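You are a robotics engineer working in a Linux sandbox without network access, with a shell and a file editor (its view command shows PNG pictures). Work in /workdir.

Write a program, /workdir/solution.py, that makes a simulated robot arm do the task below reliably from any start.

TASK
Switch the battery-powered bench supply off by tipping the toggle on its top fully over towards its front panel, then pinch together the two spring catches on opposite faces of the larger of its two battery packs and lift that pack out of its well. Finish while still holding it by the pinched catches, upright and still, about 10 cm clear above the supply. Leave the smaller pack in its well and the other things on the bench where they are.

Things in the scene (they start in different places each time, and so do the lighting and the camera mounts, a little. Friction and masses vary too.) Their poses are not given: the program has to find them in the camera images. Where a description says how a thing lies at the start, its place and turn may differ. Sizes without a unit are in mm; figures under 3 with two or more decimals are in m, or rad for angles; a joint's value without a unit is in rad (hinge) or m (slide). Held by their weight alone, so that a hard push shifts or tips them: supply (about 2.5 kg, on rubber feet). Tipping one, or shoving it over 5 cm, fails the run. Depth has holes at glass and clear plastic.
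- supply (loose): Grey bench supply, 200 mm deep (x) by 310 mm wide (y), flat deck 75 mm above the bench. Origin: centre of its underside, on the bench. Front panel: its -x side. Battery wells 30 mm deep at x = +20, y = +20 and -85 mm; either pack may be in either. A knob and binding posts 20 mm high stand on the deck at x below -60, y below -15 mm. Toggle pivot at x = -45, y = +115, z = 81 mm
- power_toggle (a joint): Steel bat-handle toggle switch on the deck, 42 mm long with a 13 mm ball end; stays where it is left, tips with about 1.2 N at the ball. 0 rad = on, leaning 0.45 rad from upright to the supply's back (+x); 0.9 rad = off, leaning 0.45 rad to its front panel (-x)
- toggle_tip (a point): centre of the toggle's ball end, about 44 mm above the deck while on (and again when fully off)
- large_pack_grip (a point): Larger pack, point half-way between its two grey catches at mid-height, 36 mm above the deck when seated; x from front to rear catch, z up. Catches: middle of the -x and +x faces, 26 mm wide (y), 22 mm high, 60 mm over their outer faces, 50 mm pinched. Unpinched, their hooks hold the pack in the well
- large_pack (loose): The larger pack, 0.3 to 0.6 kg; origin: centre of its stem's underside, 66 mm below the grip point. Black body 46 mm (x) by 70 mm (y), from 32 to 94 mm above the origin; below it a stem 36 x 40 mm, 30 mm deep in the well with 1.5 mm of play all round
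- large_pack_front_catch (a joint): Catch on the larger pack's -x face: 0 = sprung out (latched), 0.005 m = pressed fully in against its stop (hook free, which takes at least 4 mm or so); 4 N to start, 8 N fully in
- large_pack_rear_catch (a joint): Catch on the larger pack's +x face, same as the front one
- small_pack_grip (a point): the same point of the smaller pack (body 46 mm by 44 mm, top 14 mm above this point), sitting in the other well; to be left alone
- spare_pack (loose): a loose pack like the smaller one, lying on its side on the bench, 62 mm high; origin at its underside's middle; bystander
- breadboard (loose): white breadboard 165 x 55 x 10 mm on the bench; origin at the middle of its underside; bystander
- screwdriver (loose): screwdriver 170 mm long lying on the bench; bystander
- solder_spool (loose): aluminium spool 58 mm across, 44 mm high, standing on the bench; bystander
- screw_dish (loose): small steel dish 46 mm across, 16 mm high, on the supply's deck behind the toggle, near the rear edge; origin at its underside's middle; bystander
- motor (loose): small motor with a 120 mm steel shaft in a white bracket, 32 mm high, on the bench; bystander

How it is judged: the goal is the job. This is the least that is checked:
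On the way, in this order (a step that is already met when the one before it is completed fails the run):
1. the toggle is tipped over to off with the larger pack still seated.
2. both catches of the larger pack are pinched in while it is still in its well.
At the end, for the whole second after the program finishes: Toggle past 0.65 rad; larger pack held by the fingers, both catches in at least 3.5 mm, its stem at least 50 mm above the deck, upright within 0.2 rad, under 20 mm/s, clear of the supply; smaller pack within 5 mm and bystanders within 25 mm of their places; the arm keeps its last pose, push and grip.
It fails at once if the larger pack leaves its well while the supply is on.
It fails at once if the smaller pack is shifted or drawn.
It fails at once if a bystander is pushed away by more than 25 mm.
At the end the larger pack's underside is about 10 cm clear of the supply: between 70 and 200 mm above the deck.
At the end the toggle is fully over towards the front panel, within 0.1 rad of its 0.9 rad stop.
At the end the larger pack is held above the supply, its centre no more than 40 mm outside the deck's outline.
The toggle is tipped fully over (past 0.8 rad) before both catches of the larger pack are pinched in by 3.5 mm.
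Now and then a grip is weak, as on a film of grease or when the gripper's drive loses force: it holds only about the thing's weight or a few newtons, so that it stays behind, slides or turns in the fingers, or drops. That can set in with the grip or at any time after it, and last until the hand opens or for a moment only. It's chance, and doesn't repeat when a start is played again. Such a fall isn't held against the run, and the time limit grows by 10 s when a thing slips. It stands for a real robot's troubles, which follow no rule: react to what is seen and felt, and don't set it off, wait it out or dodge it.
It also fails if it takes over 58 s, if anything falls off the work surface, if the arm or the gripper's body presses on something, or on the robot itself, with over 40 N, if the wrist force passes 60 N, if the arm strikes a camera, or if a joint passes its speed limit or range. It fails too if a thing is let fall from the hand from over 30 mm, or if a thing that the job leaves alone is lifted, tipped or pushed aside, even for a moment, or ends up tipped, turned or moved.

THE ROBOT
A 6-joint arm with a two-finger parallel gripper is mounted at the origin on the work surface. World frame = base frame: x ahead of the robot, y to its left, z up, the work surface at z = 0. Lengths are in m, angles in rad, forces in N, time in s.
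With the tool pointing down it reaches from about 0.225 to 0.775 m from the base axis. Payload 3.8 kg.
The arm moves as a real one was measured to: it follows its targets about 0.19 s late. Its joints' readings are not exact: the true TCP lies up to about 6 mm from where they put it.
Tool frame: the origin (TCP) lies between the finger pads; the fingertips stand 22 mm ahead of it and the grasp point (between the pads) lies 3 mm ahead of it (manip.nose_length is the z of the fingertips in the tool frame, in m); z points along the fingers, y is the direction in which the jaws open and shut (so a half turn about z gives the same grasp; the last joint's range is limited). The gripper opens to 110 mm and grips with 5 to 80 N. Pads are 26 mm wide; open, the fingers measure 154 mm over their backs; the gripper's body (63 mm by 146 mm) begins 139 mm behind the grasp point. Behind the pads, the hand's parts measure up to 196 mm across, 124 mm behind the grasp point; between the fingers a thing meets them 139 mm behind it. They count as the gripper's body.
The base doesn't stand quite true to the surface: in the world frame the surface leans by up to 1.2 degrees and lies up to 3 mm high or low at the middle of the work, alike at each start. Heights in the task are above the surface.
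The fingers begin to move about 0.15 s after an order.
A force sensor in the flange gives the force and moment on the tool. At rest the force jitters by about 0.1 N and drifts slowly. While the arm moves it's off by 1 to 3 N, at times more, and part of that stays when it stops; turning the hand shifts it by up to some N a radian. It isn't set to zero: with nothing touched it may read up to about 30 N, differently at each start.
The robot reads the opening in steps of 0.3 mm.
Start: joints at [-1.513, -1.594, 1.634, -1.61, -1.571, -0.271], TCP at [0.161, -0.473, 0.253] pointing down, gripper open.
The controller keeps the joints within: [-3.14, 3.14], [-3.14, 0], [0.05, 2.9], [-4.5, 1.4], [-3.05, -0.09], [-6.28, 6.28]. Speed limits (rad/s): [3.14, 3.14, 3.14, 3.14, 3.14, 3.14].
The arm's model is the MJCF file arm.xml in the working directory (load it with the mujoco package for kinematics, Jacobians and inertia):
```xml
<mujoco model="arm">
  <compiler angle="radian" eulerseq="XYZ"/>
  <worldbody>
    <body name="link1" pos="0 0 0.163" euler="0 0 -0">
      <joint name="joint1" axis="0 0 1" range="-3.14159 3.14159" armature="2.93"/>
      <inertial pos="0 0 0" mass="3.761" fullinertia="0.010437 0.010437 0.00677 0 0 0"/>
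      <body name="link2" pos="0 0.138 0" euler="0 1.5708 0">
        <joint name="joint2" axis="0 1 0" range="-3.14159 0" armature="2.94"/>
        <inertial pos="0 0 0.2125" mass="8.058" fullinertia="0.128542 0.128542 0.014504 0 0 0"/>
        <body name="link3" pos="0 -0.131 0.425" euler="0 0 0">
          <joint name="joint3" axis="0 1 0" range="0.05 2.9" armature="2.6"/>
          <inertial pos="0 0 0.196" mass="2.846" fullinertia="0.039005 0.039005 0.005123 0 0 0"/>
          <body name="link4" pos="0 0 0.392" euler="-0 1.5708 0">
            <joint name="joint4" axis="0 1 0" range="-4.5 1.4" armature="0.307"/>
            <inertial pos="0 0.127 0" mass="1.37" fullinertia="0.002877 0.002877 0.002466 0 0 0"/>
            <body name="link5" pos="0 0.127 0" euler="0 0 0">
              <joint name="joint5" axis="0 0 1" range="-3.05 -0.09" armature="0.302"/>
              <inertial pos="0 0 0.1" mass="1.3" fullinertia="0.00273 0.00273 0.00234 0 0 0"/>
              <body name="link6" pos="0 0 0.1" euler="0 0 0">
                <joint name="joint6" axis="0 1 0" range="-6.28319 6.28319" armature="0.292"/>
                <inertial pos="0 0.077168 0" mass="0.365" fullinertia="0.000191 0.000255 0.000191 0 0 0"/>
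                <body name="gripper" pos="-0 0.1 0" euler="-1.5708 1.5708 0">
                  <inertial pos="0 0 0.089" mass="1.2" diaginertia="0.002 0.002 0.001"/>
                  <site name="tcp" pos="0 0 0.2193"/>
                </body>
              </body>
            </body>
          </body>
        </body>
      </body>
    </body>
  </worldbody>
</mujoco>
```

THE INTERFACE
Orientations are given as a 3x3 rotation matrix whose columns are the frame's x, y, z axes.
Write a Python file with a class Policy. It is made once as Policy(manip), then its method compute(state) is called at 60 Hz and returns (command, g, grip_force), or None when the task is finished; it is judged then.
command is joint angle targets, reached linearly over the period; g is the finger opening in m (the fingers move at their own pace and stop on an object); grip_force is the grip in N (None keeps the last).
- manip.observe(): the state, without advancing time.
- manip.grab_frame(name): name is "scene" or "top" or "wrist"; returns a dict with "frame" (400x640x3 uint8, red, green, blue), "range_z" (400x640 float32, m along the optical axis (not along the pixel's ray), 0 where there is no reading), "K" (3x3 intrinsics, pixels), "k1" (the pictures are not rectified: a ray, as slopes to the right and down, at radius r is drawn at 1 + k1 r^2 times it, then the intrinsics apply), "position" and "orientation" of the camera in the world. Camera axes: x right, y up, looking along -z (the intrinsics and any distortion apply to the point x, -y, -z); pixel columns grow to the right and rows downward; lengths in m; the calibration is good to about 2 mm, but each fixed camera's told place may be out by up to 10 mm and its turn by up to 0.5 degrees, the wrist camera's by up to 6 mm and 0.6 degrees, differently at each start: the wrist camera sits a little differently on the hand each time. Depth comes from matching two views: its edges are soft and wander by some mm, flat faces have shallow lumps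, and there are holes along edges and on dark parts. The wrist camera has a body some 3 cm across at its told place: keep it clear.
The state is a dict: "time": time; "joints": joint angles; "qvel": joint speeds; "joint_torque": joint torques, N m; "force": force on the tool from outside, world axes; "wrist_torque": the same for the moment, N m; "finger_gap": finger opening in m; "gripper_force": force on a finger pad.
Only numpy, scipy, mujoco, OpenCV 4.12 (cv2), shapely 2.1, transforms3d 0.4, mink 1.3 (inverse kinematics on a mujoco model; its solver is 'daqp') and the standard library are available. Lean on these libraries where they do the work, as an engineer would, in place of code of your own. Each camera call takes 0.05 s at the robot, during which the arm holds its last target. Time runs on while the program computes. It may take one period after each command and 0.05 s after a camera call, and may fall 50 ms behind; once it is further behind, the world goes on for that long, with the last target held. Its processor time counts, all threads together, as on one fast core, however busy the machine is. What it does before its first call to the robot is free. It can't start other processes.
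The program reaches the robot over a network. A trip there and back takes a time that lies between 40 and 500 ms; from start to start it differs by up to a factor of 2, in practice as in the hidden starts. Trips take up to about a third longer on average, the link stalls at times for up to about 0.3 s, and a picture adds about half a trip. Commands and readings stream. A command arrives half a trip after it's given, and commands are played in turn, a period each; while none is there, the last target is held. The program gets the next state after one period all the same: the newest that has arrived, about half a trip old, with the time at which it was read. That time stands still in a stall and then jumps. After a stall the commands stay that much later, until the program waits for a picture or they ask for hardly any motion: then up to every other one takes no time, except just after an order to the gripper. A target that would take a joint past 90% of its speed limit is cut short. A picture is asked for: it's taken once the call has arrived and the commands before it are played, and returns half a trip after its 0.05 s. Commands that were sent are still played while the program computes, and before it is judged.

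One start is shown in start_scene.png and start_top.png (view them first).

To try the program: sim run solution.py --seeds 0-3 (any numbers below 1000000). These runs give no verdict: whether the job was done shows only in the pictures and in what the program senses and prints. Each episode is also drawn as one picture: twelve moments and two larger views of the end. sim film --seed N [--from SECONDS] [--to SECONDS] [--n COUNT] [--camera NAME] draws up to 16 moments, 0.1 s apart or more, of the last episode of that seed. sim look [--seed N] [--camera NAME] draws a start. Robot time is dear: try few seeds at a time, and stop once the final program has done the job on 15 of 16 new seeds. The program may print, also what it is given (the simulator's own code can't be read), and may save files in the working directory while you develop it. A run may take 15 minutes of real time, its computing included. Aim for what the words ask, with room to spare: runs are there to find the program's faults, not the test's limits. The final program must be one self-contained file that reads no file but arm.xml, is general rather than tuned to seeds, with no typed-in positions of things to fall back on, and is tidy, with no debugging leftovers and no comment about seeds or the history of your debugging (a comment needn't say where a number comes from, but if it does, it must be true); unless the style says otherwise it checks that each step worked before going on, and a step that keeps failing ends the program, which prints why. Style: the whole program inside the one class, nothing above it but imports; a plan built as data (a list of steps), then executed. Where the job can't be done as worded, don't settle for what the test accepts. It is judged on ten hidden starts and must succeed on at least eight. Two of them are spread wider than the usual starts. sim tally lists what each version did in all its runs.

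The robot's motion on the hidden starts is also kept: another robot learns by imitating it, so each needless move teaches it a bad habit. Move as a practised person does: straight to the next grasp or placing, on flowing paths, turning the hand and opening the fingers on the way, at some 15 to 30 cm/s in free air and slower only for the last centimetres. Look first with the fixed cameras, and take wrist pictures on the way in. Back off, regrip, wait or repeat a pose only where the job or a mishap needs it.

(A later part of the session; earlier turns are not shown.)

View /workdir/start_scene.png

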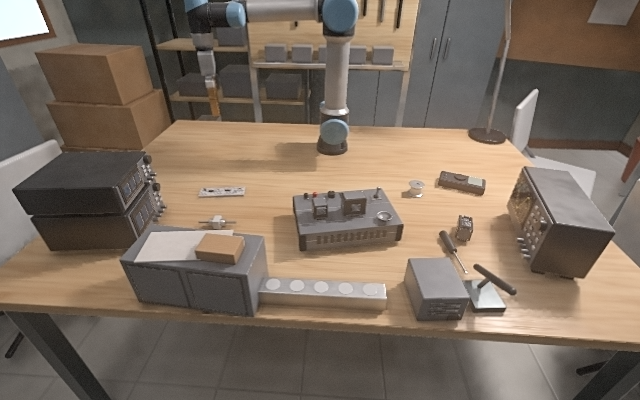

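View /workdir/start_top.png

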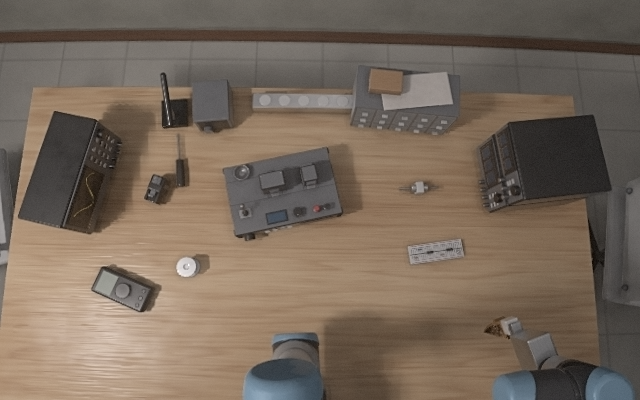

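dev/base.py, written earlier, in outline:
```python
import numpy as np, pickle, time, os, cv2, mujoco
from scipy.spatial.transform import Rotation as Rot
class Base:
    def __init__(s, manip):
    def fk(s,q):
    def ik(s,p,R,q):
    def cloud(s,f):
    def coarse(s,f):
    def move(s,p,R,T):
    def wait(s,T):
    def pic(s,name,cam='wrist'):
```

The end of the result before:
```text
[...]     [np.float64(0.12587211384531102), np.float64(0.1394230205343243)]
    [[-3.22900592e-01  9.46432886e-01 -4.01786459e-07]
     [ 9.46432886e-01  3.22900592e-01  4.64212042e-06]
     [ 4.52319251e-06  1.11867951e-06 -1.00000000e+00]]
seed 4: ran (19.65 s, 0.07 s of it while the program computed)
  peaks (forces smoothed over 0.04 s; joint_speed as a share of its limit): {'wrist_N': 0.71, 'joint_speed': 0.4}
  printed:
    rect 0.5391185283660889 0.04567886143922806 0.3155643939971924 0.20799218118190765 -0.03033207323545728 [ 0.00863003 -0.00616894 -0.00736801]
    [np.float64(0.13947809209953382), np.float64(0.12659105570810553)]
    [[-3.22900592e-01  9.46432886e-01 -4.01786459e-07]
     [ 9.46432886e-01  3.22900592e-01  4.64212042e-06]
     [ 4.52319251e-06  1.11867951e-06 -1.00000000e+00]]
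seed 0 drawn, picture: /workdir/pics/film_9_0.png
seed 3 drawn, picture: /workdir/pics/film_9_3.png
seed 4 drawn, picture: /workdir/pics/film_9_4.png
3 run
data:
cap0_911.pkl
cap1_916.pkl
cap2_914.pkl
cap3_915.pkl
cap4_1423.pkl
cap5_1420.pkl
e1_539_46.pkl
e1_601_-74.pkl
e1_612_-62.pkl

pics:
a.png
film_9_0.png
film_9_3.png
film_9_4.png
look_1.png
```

```bash
cd /workdir; cat > dev/v2.py <<'E'
import pickle,glob,numpy as np,cv2,sys
sys.path.insert(0,'dev')
from base import Base
B=Base(None)
d=pickle.load(open('data/e1_601_-74.pkl','rb'))
rows=[]
for k in ['fly','fly2','tog','tog2','pack','g0']:
    f=d['pics'][k];P=B.cloud(f)
    h=np.clip((P[...,2]-.04)/.16*255,0,255).astype('u1');c=cv2.applyColorMap(h,cv2.COLORMAP_TURBO);c[f['range_z']==0]=0
    rows.append(np.vstack([f['frame'][...,::-1],c]))
cv2.imwrite('pics/a.png',np.vstack([np.hstack(rows[:3]),np.hstack(rows[3:])]))
np.set_printoptions(precision=4,suppress=True)
for p in glob.glob('data/e1*'):
  d=pickle.load(open(p,'rb'))
  for k,f in d['pics'].items():
    if k=='top':continue
    a,R=B.fk(f['st']['joints']);print(k,f['st']['finger_gap'],R.T@(f['position']-a),(R.T@f['orientation']).ravel())
E
python dev/v2.py
```

View /workdir/pics/a.png

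View /workdir/pics/film_9_0.png

```text
start 0.11056500000000001 [-0.0786  0.0248 -0.1984] [-0.0002 -0.971  -0.2392 -1.     -0.      0.0008 -0.0008  0.2392 -0.971 ]
fly 0.110019 [-0.0798  0.0242 -0.1985] [-0.0011 -0.971  -0.2393 -1.      0.0009  0.001  -0.0008  0.2393 -0.971 ]
fly2 0.110019 [-0.0786  0.0248 -0.1984] [-0.0002 -0.971  -0.2393 -1.     -0.      0.0008 -0.0008  0.2393 -0.971 ]
tog 0.110019 [-0.0786  0.0248 -0.1984] [-0.0002 -0.971  -0.2392 -1.     -0.      0.0008 -0.0008  0.2392 -0.971 ]
tog2 0.110019 [-0.0786  0.0248 -0.1984] [-0.0002 -0.971  -0.2393 -1.     -0.      0.0008 -0.0008  0.2393 -0.971 ]
pack 0.110019 [-0.0786  0.0248 -0.1984] [-0.0002 -0.971  -0.2393 -1.     -0.      0.0008 -0.0008  0.2393 -0.971 ]
g90 0.09009 [-0.0786  0.0248 -0.1984] [-0.0002 -0.971  -0.2393 -1.     -0.      0.0008 -0.0008  0.2393 -0.971 ]
g50 0.049959 [-0.0786  0.0248 -0.1984] [-0.0002 -0.971  -0.2393 -1.     -0.      0.0008 -0.0008  0.2393 -0.971 ]
g0 0.000546 [-0.0786  0.0248 -0.1984] [-0.0002 -0.971  -0.2393 -1.     -0.      0.0008 -0.0008  0.2393 -0.971 ]
pack2 0.110019 [-0.0786  0.0248 -0.1984] [-0.0002 -0.971  -0.2393 -1.     -0.      0.0008 -0.0008  0.2393 -0.971 ]
start 0.11056500000000001 [-0.0786  0.0248 -0.1984] [-0.0002 -0.971  -0.2392 -1.     -0.      0.0008 -0.0008  0.2392 -0.971 ]
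fly 0.110019 [-0.0798  0.0244 -0.1985] [-0.0017 -0.971  -0.2393 -1.      0.0014  0.0012 -0.0008  0.2393 -0.971 ]
fly2 0.110019 [-0.0786  0.0248 -0.1984] [-0.0002 -0.971  -0.2393 -1.     -0.      0.0008 -0.0008  0.2393 -0.971 ]
tog 0.110019 [-0.0786  0.0248 -0.1984] [-0.0002 -0.971  -0.2393 -1.     -0.      0.0008 -0.0008  0.2393 -0.971 ]
tog2 0.110019 [-0.0786  0.0248 -0.1984] [-0.0002 -0.971  -0.2393 -1.     -0.      0.0008 -0.0008  0.2393 -0.971 ]
pack 0.110019 [-0.0785  0.0248 -0.1984] [-0.0002 -0.971  -0.2393 -1.     -0.      0.0008 -0.0008  0.2393 -0.971 ]
g90 0.09009 [-0.0786  0.0248 -0.1984] [-0.0002 -0.971  -0.2393 -1.     -0.      0.0008 -0.0008  0.2393 -0.971 ]
g50 0.049959 [-0.0786  0.0248 -0.1984] [-0.0002 -0.971  -0.2393 -1.     -0.      0.0008 -0.0008  0.2393 -0.971 ]
g0 0.000546 [-0.0786  0.0248 -0.1984] [-0.0002 -0.971  -0.2393 -1.     -0.      0.0008 -0.0008  0.2393 -0.971 ]
pack2 0.110019 [-0.0786  0.0248 -0.1984] [-0.0002 -0.971  -0.2393 -1.     -0.      0.0008 -0.0008  0.2393 -0.971 ]
start 0.11056500000000001 [-0.0786  0.0248 -0.1984] [-0.0002 -0.971  -0.2392 -1.     -0.      0.0008 -0.0008  0.2392 -0.971 ]
fly 0.110019 [-0.0795  0.0239 -0.1985] [-0.0009 -0.971  -0.2393 -1.      0.0007  0.001  -0.0008  0.2393 -0.971 ]
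fly2 0.110019 [-0.0786  0.0248 -0.1984] [-0.0002 -0.971  -0.2393 -1.     -0.      0.0008 -0.0008  0.2393 -0.971 ]
tog 0.110019 [-0.0786  0.0248 -0.1984] [-0.0002 -0.971  -0.2393 -1.     -0.      0.0008 -0.0008  0.2393 -0.971 ]
tog2 0.110019 [-0.0786  0.0248 -0.1984] [-0.0002 -0.971  -0.2393 -1.     -0.      0.0008 -0.0008  0.2393 -0.971 ]
pack 0.110019 [-0.0785  0.0248 -0.1984] [-0.0002 -0.971  -0.2393 -1.     -0.      0.0008 -0.0008  0.2393 -0.971 ]
g90 0.09009 [-0.0786  0.0248 -0.1984] [-0.0002 -0.971  -0.2393 -1.     -0.      0.0008 -0.0008  0.2393 -0.971 ]
g50 0.049959 [-0.0786  0.0248 -0.1984] [-0.0002 -0.971  -0.2393 -1.     -0.      0.0008 -0.0008  0.2393 -0.971 ]
g0 0.000546 [-0.0786  0.0248 -0.1984] [-0.0002 -0.971  -0.2393 -1.     -0.      0.0008 -0.0008  0.2393 -0.971 ]
pack2 0.110019 [-0.0786  0.0248 -0.1984] [-0.0002 -0.971  -0.2393 -1.     -0.      0.0008 -0.0008  0.2393 -0.971 ]
```

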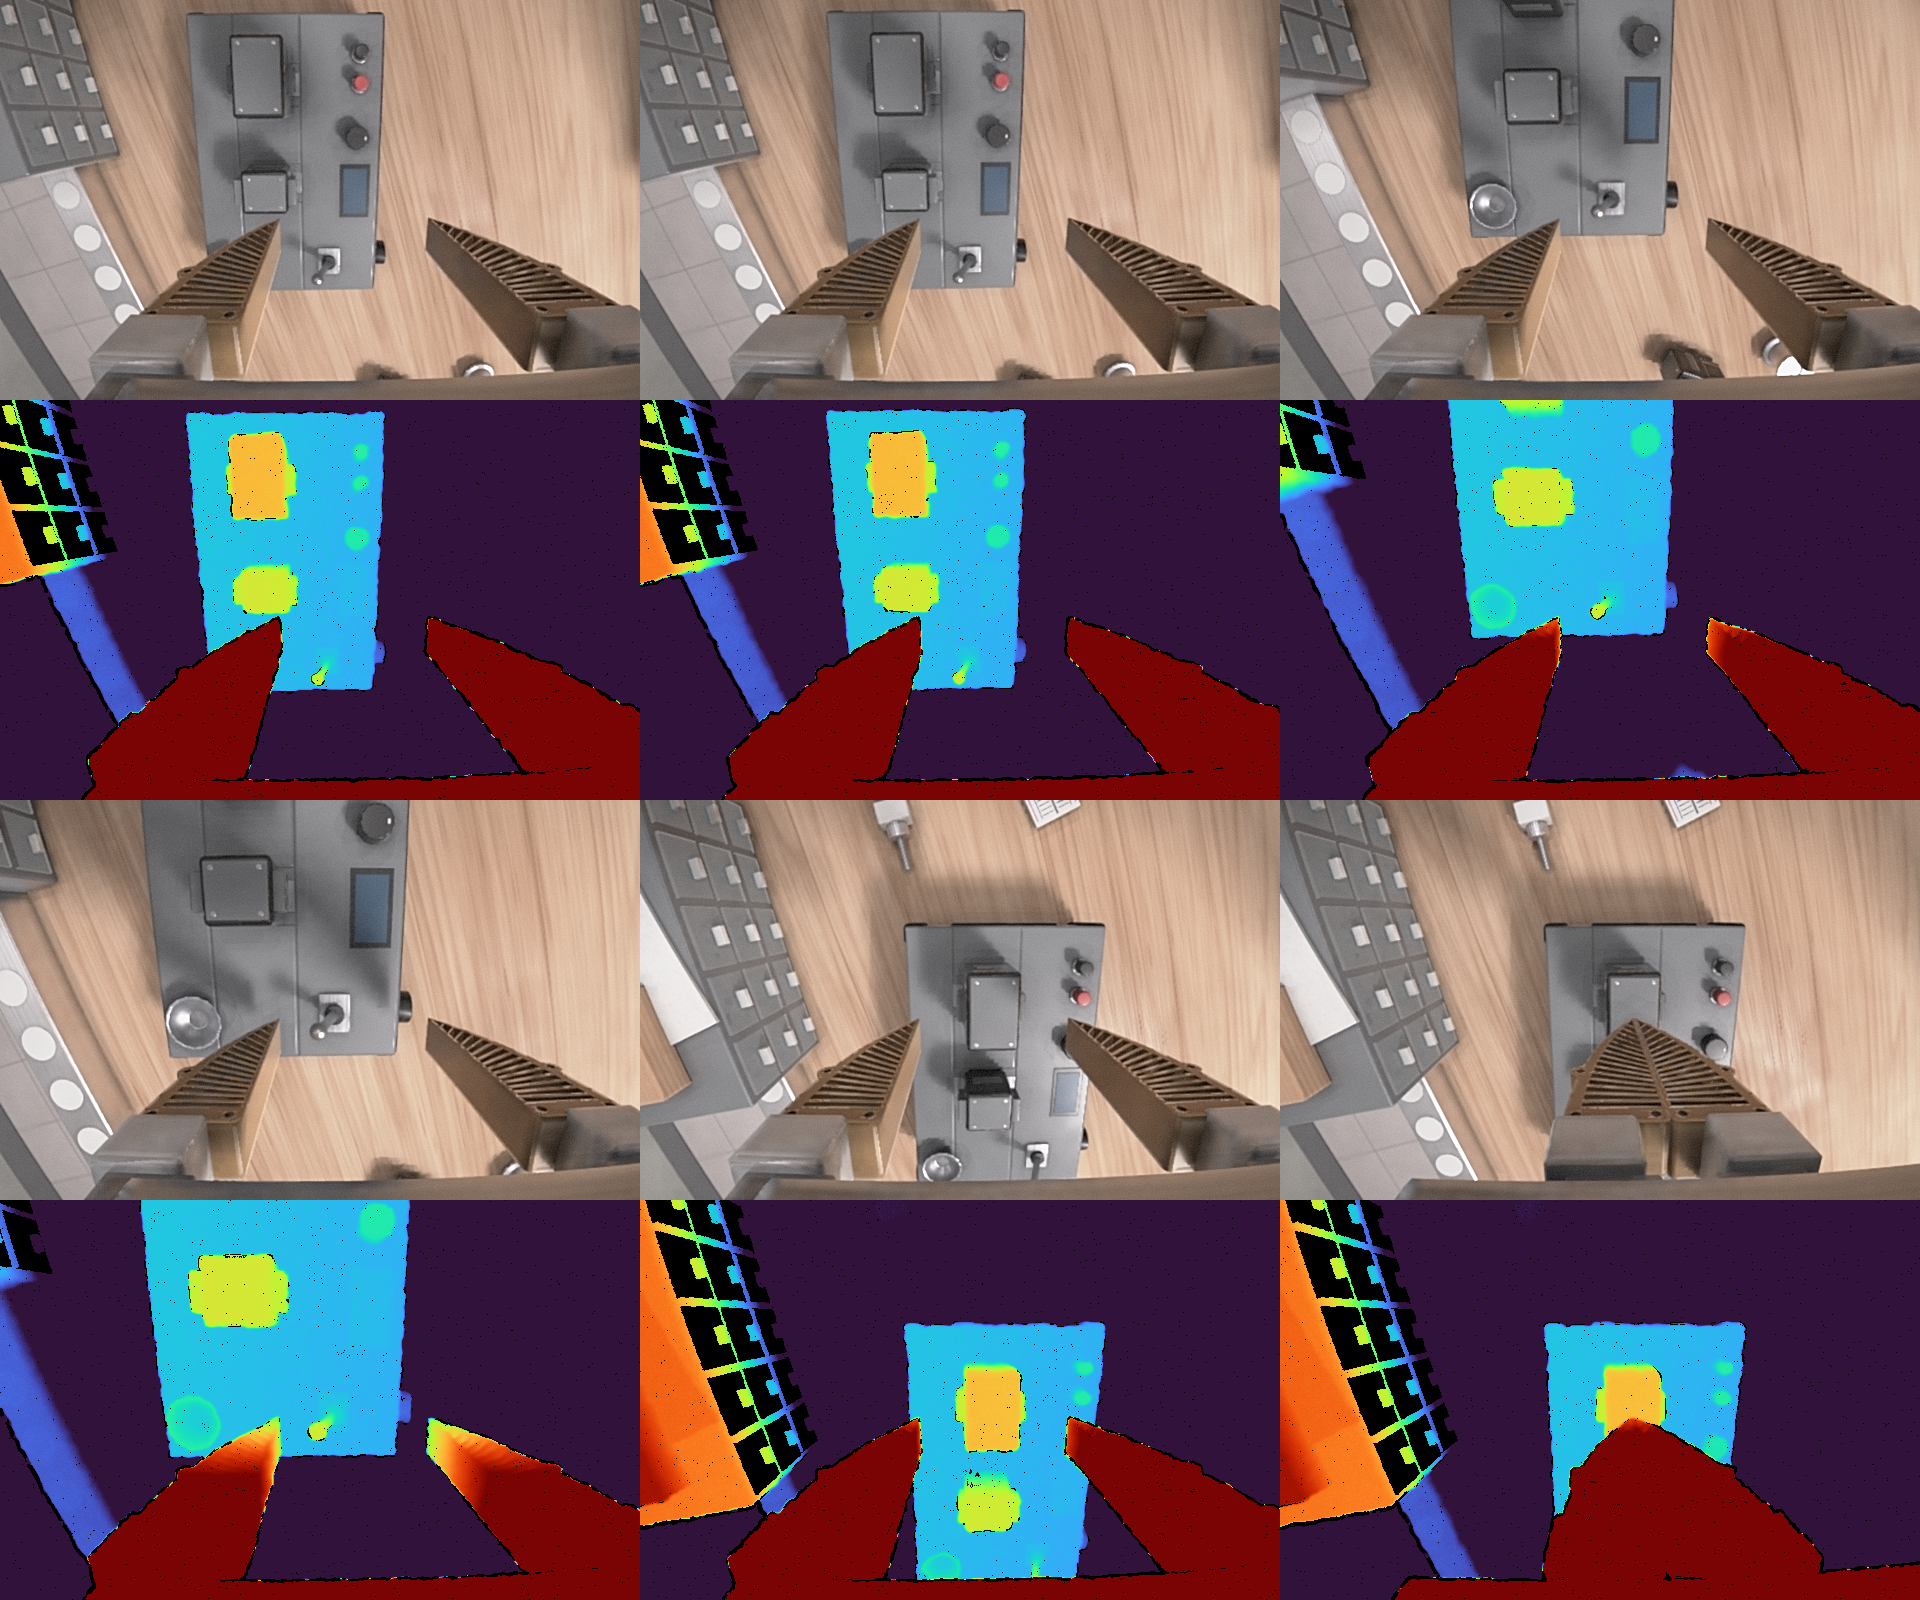

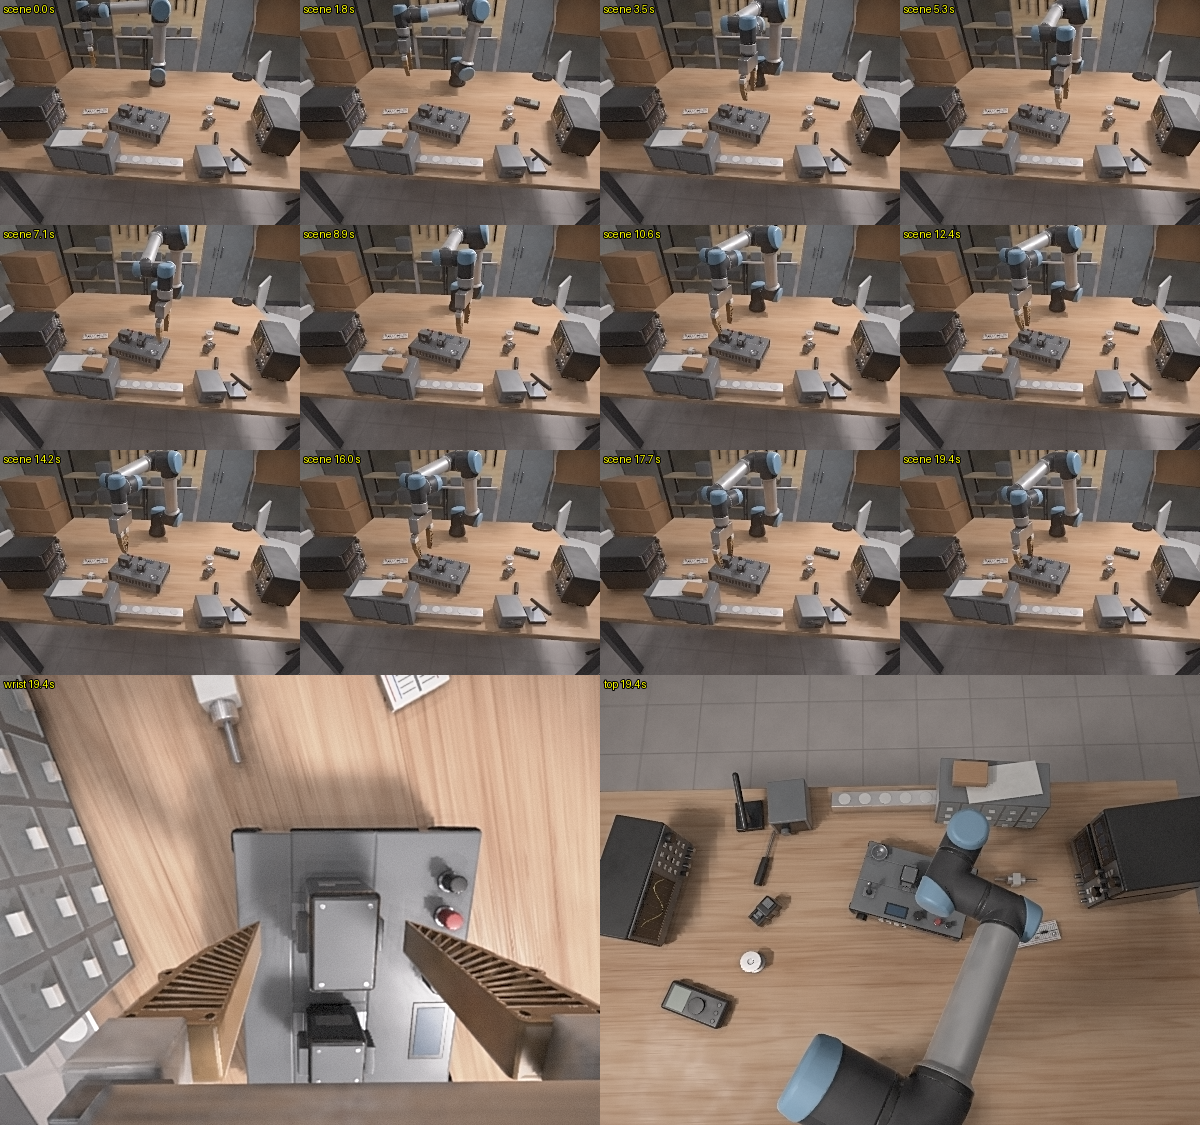

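```bash
cd /workdir; cat > dev/v3.py <<'E'
import pickle,glob,numpy as np,cv2,sys
sys.path.insert(0,'dev')
from base import Base
B=Base(None)
np.set_printoptions(precision=2,suppress=True,linewidth=200)
rows=[]
for p in sorted(glob.glob('data/e1*')):
  d=pickle.load(open(p,'rb')); row=[]
  for k in ['start','fly2']:
    f=d['pics'][k];a,R=B.fk(f['st']['joints']);L=((B.cloud(f)-a)@R)[f['range_z']>0]*1000
    L=L[(L[:,2]<35)]
    for i,j in((1,2),(0,2)):
        im=np.zeros((600,800 if i==1 else 320,3),'u1');c=cv2.applyColorMap(np.clip((L[:,1-i]*(5 if i==1 else 1.5)+128),0,255).astype('u1')[:,None],cv2.COLORMAP_TURBO)[:,0]
        u=(L[:,i]*4+im.shape[1]/2).astype(int);v=(L[:,j]*4+450).astype(int);o=(u>=0)&(u<im.shape[1])&(v>=0)&(v<600);im[v[o],u[o]]=c[o]
        im[450+88]=90
        for e in((55,-55) if i==1 else(13,-13)): im[:,int(e*4+im.shape[1]/2)]=90
        row.append(im)
  rows.append(np.hstack(row))
cv2.imwrite('pics/a.png',np.vstack(rows))
cv2.imwrite('pics/b.png',np.vstack([np.hstack([cv2.resize(pickle.load(open(p,'rb'))['pics'][k]['frame'][190:330,220:500,::-1],None,fx=3,fy=3,interpolation=cv2.INTER_CUBIC) for k in('start','tog')]) for p in sorted(glob.glob('data/e1*'))]))
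l=d['log'];
for r in l[::20]: print(r[0].round(2),r[1:4]*1000,(r[4:7]-r[1:4])*1000,r[7:10],r[10]*1000,r[11],r[12])
E
python dev/v3.py
```

View /workdir/pics/a.png

View /workdir/pics/b.png

```text
0.0 [ 161.46 -473.21  253.1 ] [0. 0. 0.] [5.25 0.1  0.73] 110.56500000000001 0.0 0.11
0.65 [ 161.81 -472.82  253.06] [ 4.15  4.66 -0.28] [ 4.82 -0.13  0.47] 110.019 0.0 0.11
0.98 [ 170.8  -462.74  252.4 ] [20.4  23.01 -1.37] [ 4.81 -0.73  0.04] 110.019 0.0 0.11
1.32 [ 202.99 -427.01  250.25] [40.17 45.76 -2.85] [ 4.34 -0.74  0.54] 110.019 0.0 0.11
1.66 [ 262.82 -360.73  246.17] [53.07 61.33 -3.84] [4.33 0.24 0.83] 110.019 0.0 0.11
1.98 [ 336.69 -278.44  241.03] [59.63 69.58 -4.31] [ 5.65 -0.64  0.12] 110.019 0.0 0.11
2.33 [ 417.5  -187.46  235.47] [51.54 60.45 -3.83] [ 6.19 -0.06  0.31] 110.019 0.0 0.11
2.66 [ 484.68 -110.98  230.82] [36.32 42.45 -2.81] [ 6.2  -0.22 -0.98] 110.019 0.0 0.11
2.98 [528.32 -60.85 227.61] [17.93 20.75 -1.36] [ 5.62 -0.54 -0.01] 110.019 0.0 0.11
3.32 [547.88 -38.3  226.14] [ 2.87  3.25 -0.21] [ 5.17 -0.54  0.11] 110.019 0.0 0.11
3.81 [550.73 -35.07 225.94] [ 0.02  0.02 -0.  ] [ 5.06 -0.53  0.09] 110.019 0.0 0.11
4.31 [550.74 -35.05 225.94] [-0.01  0.23 -0.11] [ 5.   -0.92  0.1 ] 110.019 0.0 0.11
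4.63 [550.6  -30.76 223.91] [ -1.14  22.66 -10.67] [ 4.93 -0.6   0.53] 110.019 0.0 0.11
4.97 [549.04   6.35 206.42] [ -1.84  33.16 -15.61] [ 4.67 -0.24  0.18] 110.019 0.0 0.11
5.3 [547.09  43.49 188.97] [-0.38  6.37 -3.03] [ 5.48 -0.08 -0.28] 110.019 0.0 0.11
5.64 [546.72  49.67 186.03] [-0.01  0.18 -0.09] [ 5.93 -0.91  0.02] 110.019 0.0 0.11
6.12 [546.71  49.85 185.94] [ 0.   -0.   -0.96] [ 5.67 -0.82  0.31] 110.019 0.0 0.11
6.45 [546.77  49.85 180.82] [ -0.06   0.01 -16.77] [ 5.24 -0.61  1.19] 110.019 0.0 0.11
6.79 [546.81  49.84 155.77] [ -0.09   0.01 -16.93] [ 5.45  0.03 -0.16] 110.019 0.0 0.11
7.12 [546.66  49.86 137.89] [ 0.05 -0.   -1.95] [ 5.6  -0.52 -0.08] 110.019 0.0 0.11
7.45 [546.71  49.86 135.99] [ 0.01 -0.   -0.05] [ 5.42 -0.37  0.54] 110.019 0.0 0.11
7.95 [546.7   49.86 135.98] [ 0.01 -0.    3.43] [ 5.08 -0.57  0.24] 110.019 0.0 0.11
8.28 [546.65  49.86 146.36] [ 0.06 -0.   23.31] [ 4.66  0.25 -0.3 ] 110.019 0.0 0.11
8.62 [546.9   49.82 179.2 ] [-0.19  0.03 15.58] [ 4.94 -0.09  0.19] 110.019 0.0 0.11
8.95 [546.83  49.72 194.89] [ 3.06 -6.82  1.05] [ 5.11 -0.16  0.3 ] 110.019 0.0 0.11
9.28 [556.38  29.23 196.01] [ 25.79 -57.12  -0.07] [ 4.04  0.46 -0.26] 110.019 0.0 0.11
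9.61 [594.4  -52.28 196.28] [ 29.64 -67.4   -0.34] [ 4.99 -0.81  0.62] 110.019 0.0 0.11
9.95 [ 629.2  -130.22  195.95] [  6.91 -15.91  -0.01] [ 6.15 -1.42  0.73] 110.019 0.0 0.11
10.28 [ 635.83 -145.53  195.89] [ 0.27 -0.6   0.04] [ 5.6  -0.79 -0.07] 110.019 0.0 0.11
10.77 [ 636.1  -146.13  195.94] [ 0.  0. -0.] [ 5.08 -0.37  0.14] 110.019 0.0 0.09
11.09 [ 636.1  -146.13  195.93] [0.   0.   0.01] [ 4.9  -0.18 -0.14] 90.63600000000001 0.0 0.09
11.42 [ 636.1  -146.13  195.94] [-0.  0.  0.] [ 4.75 -0.3  -0.26] 90.09 0.0 0.09
11.92 [ 636.1  -146.13  195.94] [-0.  0.  0.] [ 5.17 -0.25 -0.05] 90.09 0.0 0.05
12.24 [ 636.1  -146.13  195.94] [-0.  0.  0.] [ 4.97 -0.32  0.07] 52.416000000000004 0.0 0.05
12.58 [ 636.1  -146.13  195.93] [0.   0.   0.01] [ 4.91 -0.35 -0.25] 49.959 0.0 0.05
13.07 [ 636.1  -146.13  195.93] [0.   0.   0.01] [ 4.67  0.25 -0.41] 49.959 0.0 0.0
13.4 [ 636.1  -146.13  195.93] [0.   0.   0.01] [ 5.01 -0.28  0.11] 5.187 0.0 0.0
13.73 [ 636.1  -146.13  195.94] [-0.  0.  0.] [ 4.75 -0.31  0.29] 0.546 0.0 0.0
14.07 [ 636.1  -146.13  195.94] [-0.  0.  0.] [ 4.98  0.03 -0.13] 0.546 0.0 0.0
14.4 [ 636.1  -146.12  195.93] [ 0.   -0.01  0.01] [ 4.9  -0.49 -0.37] 0.546 0.0 0.0
14.9 [ 636.1  -146.13  195.94] [-0.  0.  0.] [ 4.51 -0.37 -0.3 ] 3.549 0.0 0.11
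15.23 [ 636.1  -146.13  195.93] [0.   0.   0.01] [ 4.73 -0.43 -0.61] 107.56200000000001 0.0 0.11
15.56 [ 636.1  -146.13  195.94] [-0.  0.  0.] [ 5.07 -0.13  0.06] 110.019 0.0 0.11
15.89 [ 636.1  -146.13  195.93] [0.   0.   0.01] [ 5.08 -0.43  0.06] 110.019 0.0 0.11
16.23 [ 636.1  -146.13  195.94] [-0.   0.  -0.1] [ 4.7  -0.13 -0.24] 110.019 0.0 0.11
16.56 [ 636.16 -146.15  194.14] [ -0.05   0.03 -11.85] [ 4.74 -0.31  0.17] 110.019 0.0 0.11
16.89 [ 636.23 -146.19  174.45] [ -0.12   0.06 -24.12] [4.68 0.24 0.13] 110.019 0.0 0.11
17.23 [ 636.13 -146.14  144.3 ] [ -0.03   0.01 -12.62] [ 5.98 -0.44  0.12] 110.019 0.0 0.11
17.56 [ 636.07 -146.11  131.74] [ 0.04 -0.01 -0.81] [ 5.13 -0.22  0.06] 110.019 0.0 0.11
17.89 [ 636.1  -146.13  130.96] [ 0.    0.   -0.02] [ 5.64 -0.49  0.59] 110.019 0.0 0.11
```

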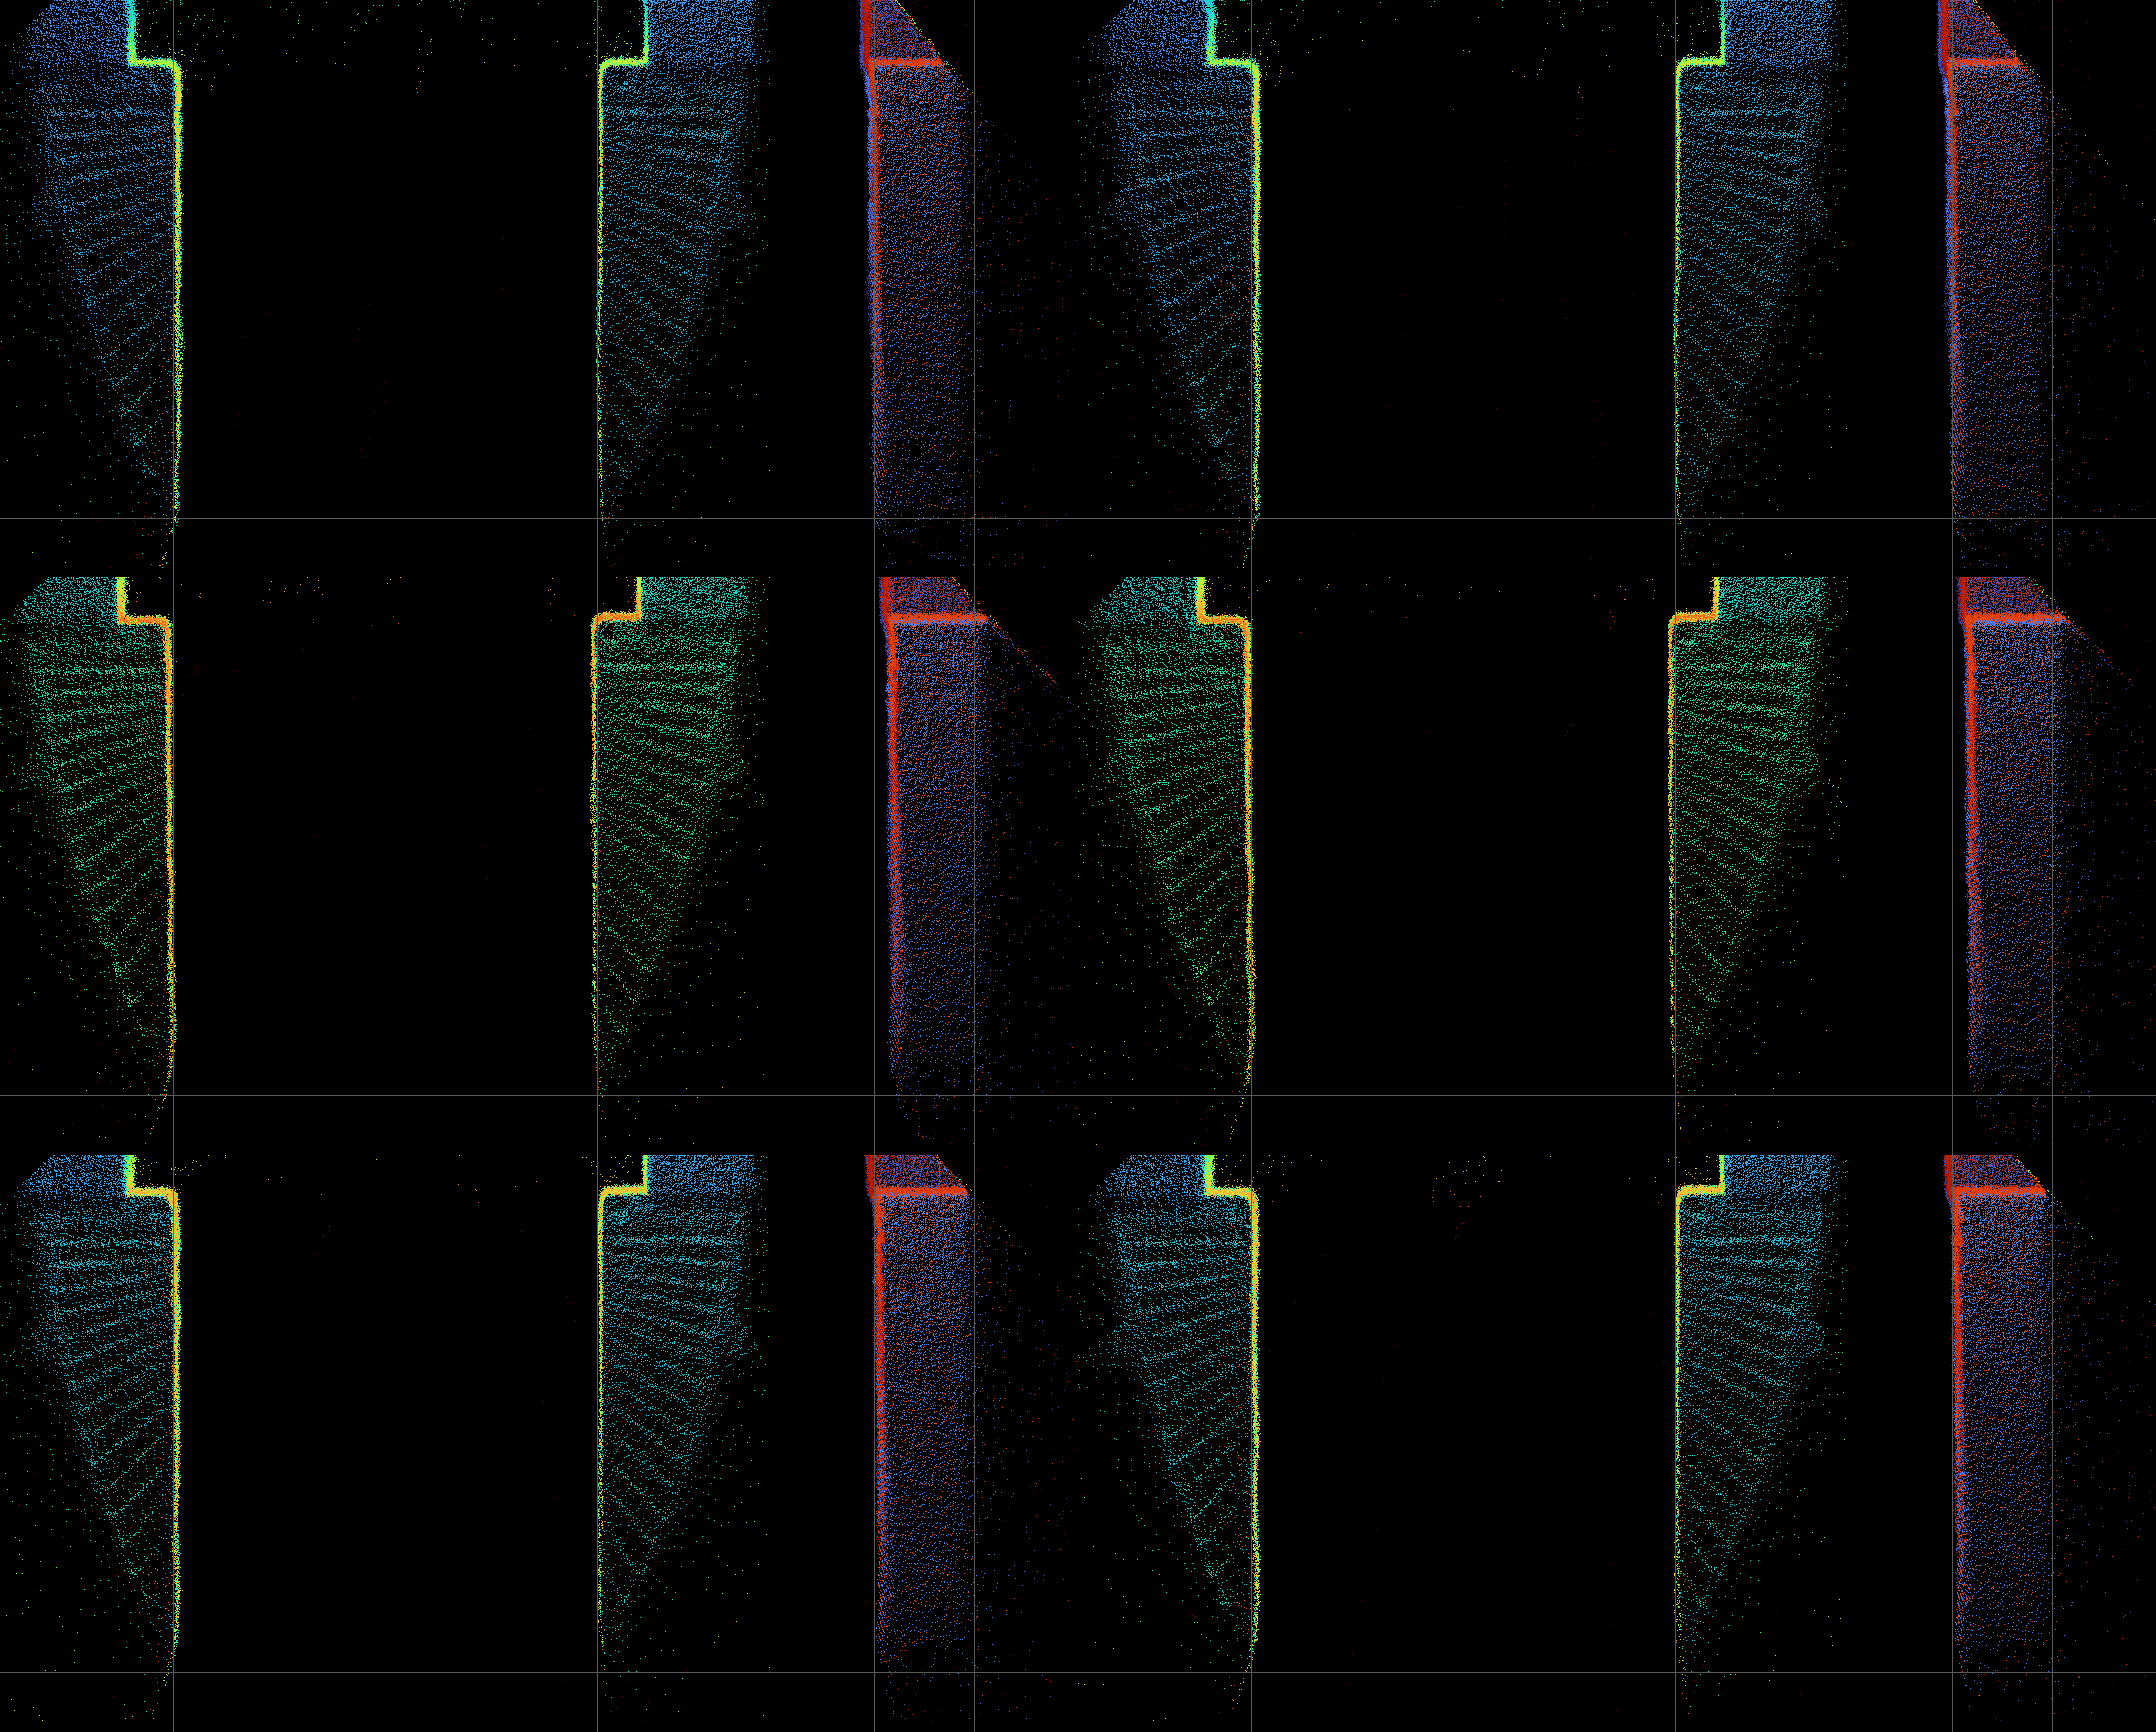

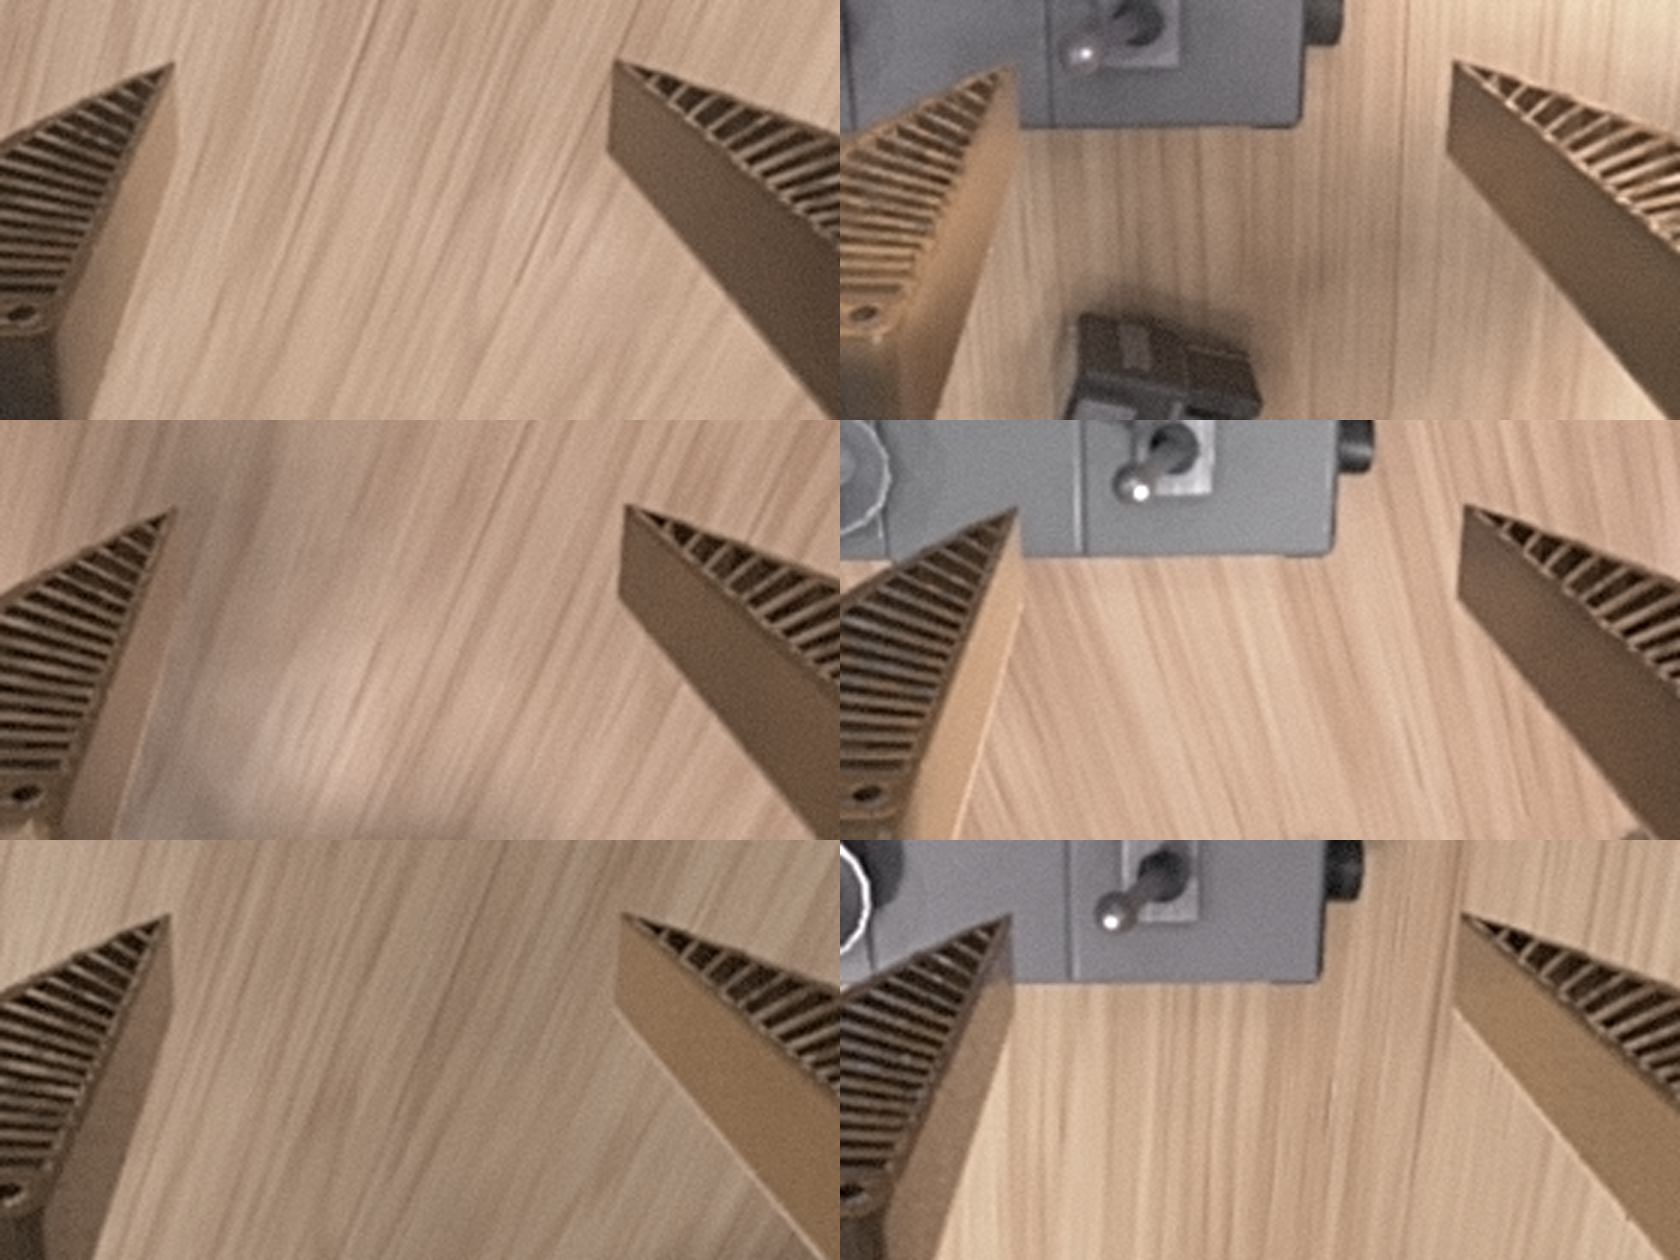

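```bash
cd /workdir; cat > dev/v4.py <<'E'
import pickle,glob,numpy as np,cv2,sys
sys.path.insert(0,'dev')
from base import Base
B=Base(None)
np.set_printoptions(precision=2,suppress=True,linewidth=200)
def mode(v,w=1.5):
    h,e=np.histogram(v,np.arange(v.min(),v.max()+2,1));m=e[h.argmax()]+.5
    for _ in range(5): m=v[abs(v-m)<w].mean()
    return m
def an(f,st):
    a,R=B.fk(st['joints']);L=((B.cloud(f)-a)@R)[f['range_z']>0]*1000;g=st['finger_gap']*500
    out=[]
    for z0,z1 in((-85,-55),(-55,-25),(-25,5)):
        r=[]
        for s in(1,-1):
            M=L[(L[:,2]>z0)&(L[:,2]<z1)&(abs(s*L[:,1]-g)<10)&(abs(L[:,0]+2)<6)];r.append(mode(M[:,1]))
        out+=[(r[0]+r[1])/2,r[0]-r[1]-2*g]
    for z0,z1 in((-85,-55),(-55,-25)):
        for s in(1,-1):
            M=L[(L[:,2]>z0)&(L[:,2]<z1)&(abs(s*L[:,1]-g-10)<7)&(abs(L[:,0]+13)<12)];out.append(mode(M[:,0]))
    for s in(1,-1):
        M=L[(abs(L[:,2]+97)<12)&(abs(s*L[:,1]-g-6)<4)&(abs(L[:,0]+3)<6)];out.append(mode(M[:,2]))
    print(np.array(out))
for p in sorted(glob.glob('data/cap*')):
    d=pickle.load(open(p,'rb'));an(d['wrist'],d['st'])
for p in sorted(glob.glob('data/e1*')):
    d=pickle.load(open(p,'rb'));print(p)
    for k in ['start','fly2','tog','pack','g90']: an(d['pics'][k],d['pics'][k]['st'])
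    for k in ['fly','fly2','tog','tog2','pack','pack2']:
        f=d['pics'][k];P=(B.cloud(f)-d['o'])@d['R']*1000;ok=(f['range_z']>0)&(abs(P[...,0])<125)&(abs(P[...,1])<180)
        T=P[ok&(abs(P[...,2]-75)<15)];w=np.ones(len(T),bool)
        for t in(6,3,2,2):
            c=np.linalg.lstsq(np.c_[T[w,:2],np.ones(w.sum())],T[w,2],rcond=None)[0];r=T[:,:2]@c[:2]+c[2]-T[:,2];w=abs(r)<t
        h=P[...,2]-P[...,:2]@c[:2]-c[2]
        o=[c[0]*1000,c[1]*1000,c[2],r[w].std()]
        Q=P[ok&(abs(h-64)<3)&(abs(P[...,1]-d['wy']*1000)<50)&(abs(P[...,0]-20)<40)]
        if len(Q)>50:
            lo,hi=np.percentile(Q[:,:2],[1,99],axis=0);o+=[*(lo+hi)/2,*(hi-lo)]
        else:o+=[0]*4
        Q=P[ok&(h>42)&(h<56)&(abs(P[...,1]-115)<20)&(abs(P[...,0]+30)<20)]
        if len(Q):o+=[*Q.mean(0),len(Q)]
        print(k,np.array(o))
E
python dev/v4.py
```

```text
[  -0.95   -0.11   -0.63   -0.55   -0.52   -0.51   -7.93   -8.22   -7.35   -7.8  -102.27 -101.26]
[   0.79   -0.46    0.87   -0.65    0.76   -0.7   -11.67  -11.72  -11.31  -11.06 -103.1  -102.72]
[   0.43   -0.45    0.07   -0.84    0.28   -0.71   -7.51   -6.88   -7.04   -6.48  -99.71 -100.41]
[   5.12   -0.46    5.23   -0.51    5.21   -1.13   -9.02   -9.15   -8.57   -8.93 -101.26 -101.7 ]
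[ -0.35  -0.25  -0.39  -0.36  -0.48  -1.03 -15.66 -15.27 -15.43 -15.01 -97.99 -98.06]
[  1.01  -0.9    0.91  -0.96   0.85  -1.71 -12.73 -13.62 -12.44 -13.17 -96.24 -96.26]
data/e1_539_46.pkl
[  1.11  -0.86   1.02  -0.97   0.93  -1.66 -12.72 -13.58 -12.28 -13.35 -96.35 -96.3 ]
[  1.11  -0.77   0.93  -0.91   0.96  -1.48 -12.7  -13.55 -12.42 -13.39 -96.35 -96.32]
[  1.03  -0.71   1.    -0.6    0.96  -1.13 -12.8  -13.67 -12.53 -13.27 -96.35 -96.35]
[  0.99  -0.94   0.99  -0.98   1.09  -1.5  -12.7  -13.57 -12.26 -13.27 -96.38 -96.22]
[  0.95  -0.77   1.05  -0.86   1.04  -0.93 -12.73 -13.47 -12.42 -13.   -96.34 -96.36]
fly [ 17.91  -7.29  77.32   0.8   28.64  12.48  42.41  62.38 -18.52 106.89 123.29  68.  ]
fly2 [ 17.73  -7.3   77.32   0.8   28.29  12.54  42.83  61.92 -18.41 107.13 123.34  71.  ]
tog [ 17.67  -6.68  77.26   0.78  29.03  15.69  42.5   64.42 -17.85 108.37 123.86 117.  ]
tog2 [ 17.48  -7.12  77.16   0.76  28.63  16.02  42.47  64.86 -18.64 108.02 123.88 245.  ]
pack [ 17.54  -7.26  76.9    0.77  30.01  12.81  42.06  64.62 -17.59 106.66 122.92 105.  ]
pack2 [ 17.66  -7.25  76.68   0.71  29.2   12.96  42.07  65.08 -17.78 103.16 121.58  94.  ]
data/e1_601_-74.pkl
[  -0.94   -0.04   -0.62   -0.33   -0.58   -0.66   -7.93   -8.3    -7.35   -7.74 -102.3  -101.24]
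[  -0.95    0.02   -0.62   -0.57   -0.53   -0.56   -7.88   -8.32   -7.45   -7.74 -102.29 -101.23]
[  -0.94    0.04   -0.74   -0.75   -0.58   -0.45   -7.88   -8.29   -7.44   -7.78 -102.27 -101.26]
[  -0.97    0.08   -0.64   -0.79   -0.58   -0.54   -7.95   -8.26   -7.39   -7.69 -102.23 -101.27]
[  -0.96   -0.17   -0.69   -0.69   -0.59   -0.3    -7.72   -8.4    -7.44   -7.88 -102.15 -101.37]
fly [ 25.44  -4.23  75.19   0.79  17.35 -86.97  42.47  65.38 -34.24 111.03 122.37  82.  ]
fly2 [ 25.46  -4.35  75.18   0.79  17.36 -86.82  42.23  64.22 -33.93 111.36 122.34  87.  ]
tog [ 25.82  -4.2   75.42   0.78   0.     0.     0.     0.   -33.67 111.62 123.06 132.  ]
tog2 [ 25.22  -4.28  75.57   0.76   0.     0.     0.     0.   -33.86 111.25 123.56 227.  ]
pack [ 24.39  -5.15  74.18   0.75  17.17 -89.22  42.94  65.98 -36.26  98.74 120.24   2.  ]
pack2 [ 24.08  -4.45  74.42   0.73  16.56 -88.85  43.05  66.  ]
data/e1_612_-62.pkl
[   0.87   -0.42    0.95   -0.66    0.8    -0.7   -11.72  -11.7   -11.22  -11.04 -103.08 -102.74]
[   0.72   -0.31    0.83   -0.57    0.9    -0.76  -11.71  -11.52  -11.33  -10.98 -103.12 -102.77]
[   0.78   -0.51    1.04   -0.43    0.96   -0.57  -11.64  -11.64  -11.3   -11.28 -103.11 -102.72]
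[   0.83   -0.49    0.96   -0.52    0.77   -0.39  -11.7   -11.66  -11.34  -10.92 -103.15 -102.71]
[   0.8    -0.74    0.95   -0.48    0.71   -0.71  -11.57  -11.6   -11.31  -11.09 -103.11 -102.76]
fly [ 18.36  -9.61  75.96   0.79  20.57 -84.62  42.53  65.06 -29.02 113.53 122.56  73.  ]
fly2 [ 18.12  -9.58  75.98   0.78  20.56 -84.59  42.86  64.78 -28.63 113.86 122.91  71.  ]
tog [ 18.99  -9.54  76.18   0.78   0.     0.     0.     0.   -28.25 114.23 123.03 151.  ]
tog2 [ 18.37  -9.74  76.26   0.76   0.     0.     0.     0.   -28.96 114.4  123.69 179.  ]
pack [ 17.01  -9.79  75.39   0.76  21.12 -86.12  42.02  65.41]
pack2 [ 16.61  -9.02  75.55   0.73  20.87 -86.34  42.48  65.68]
```

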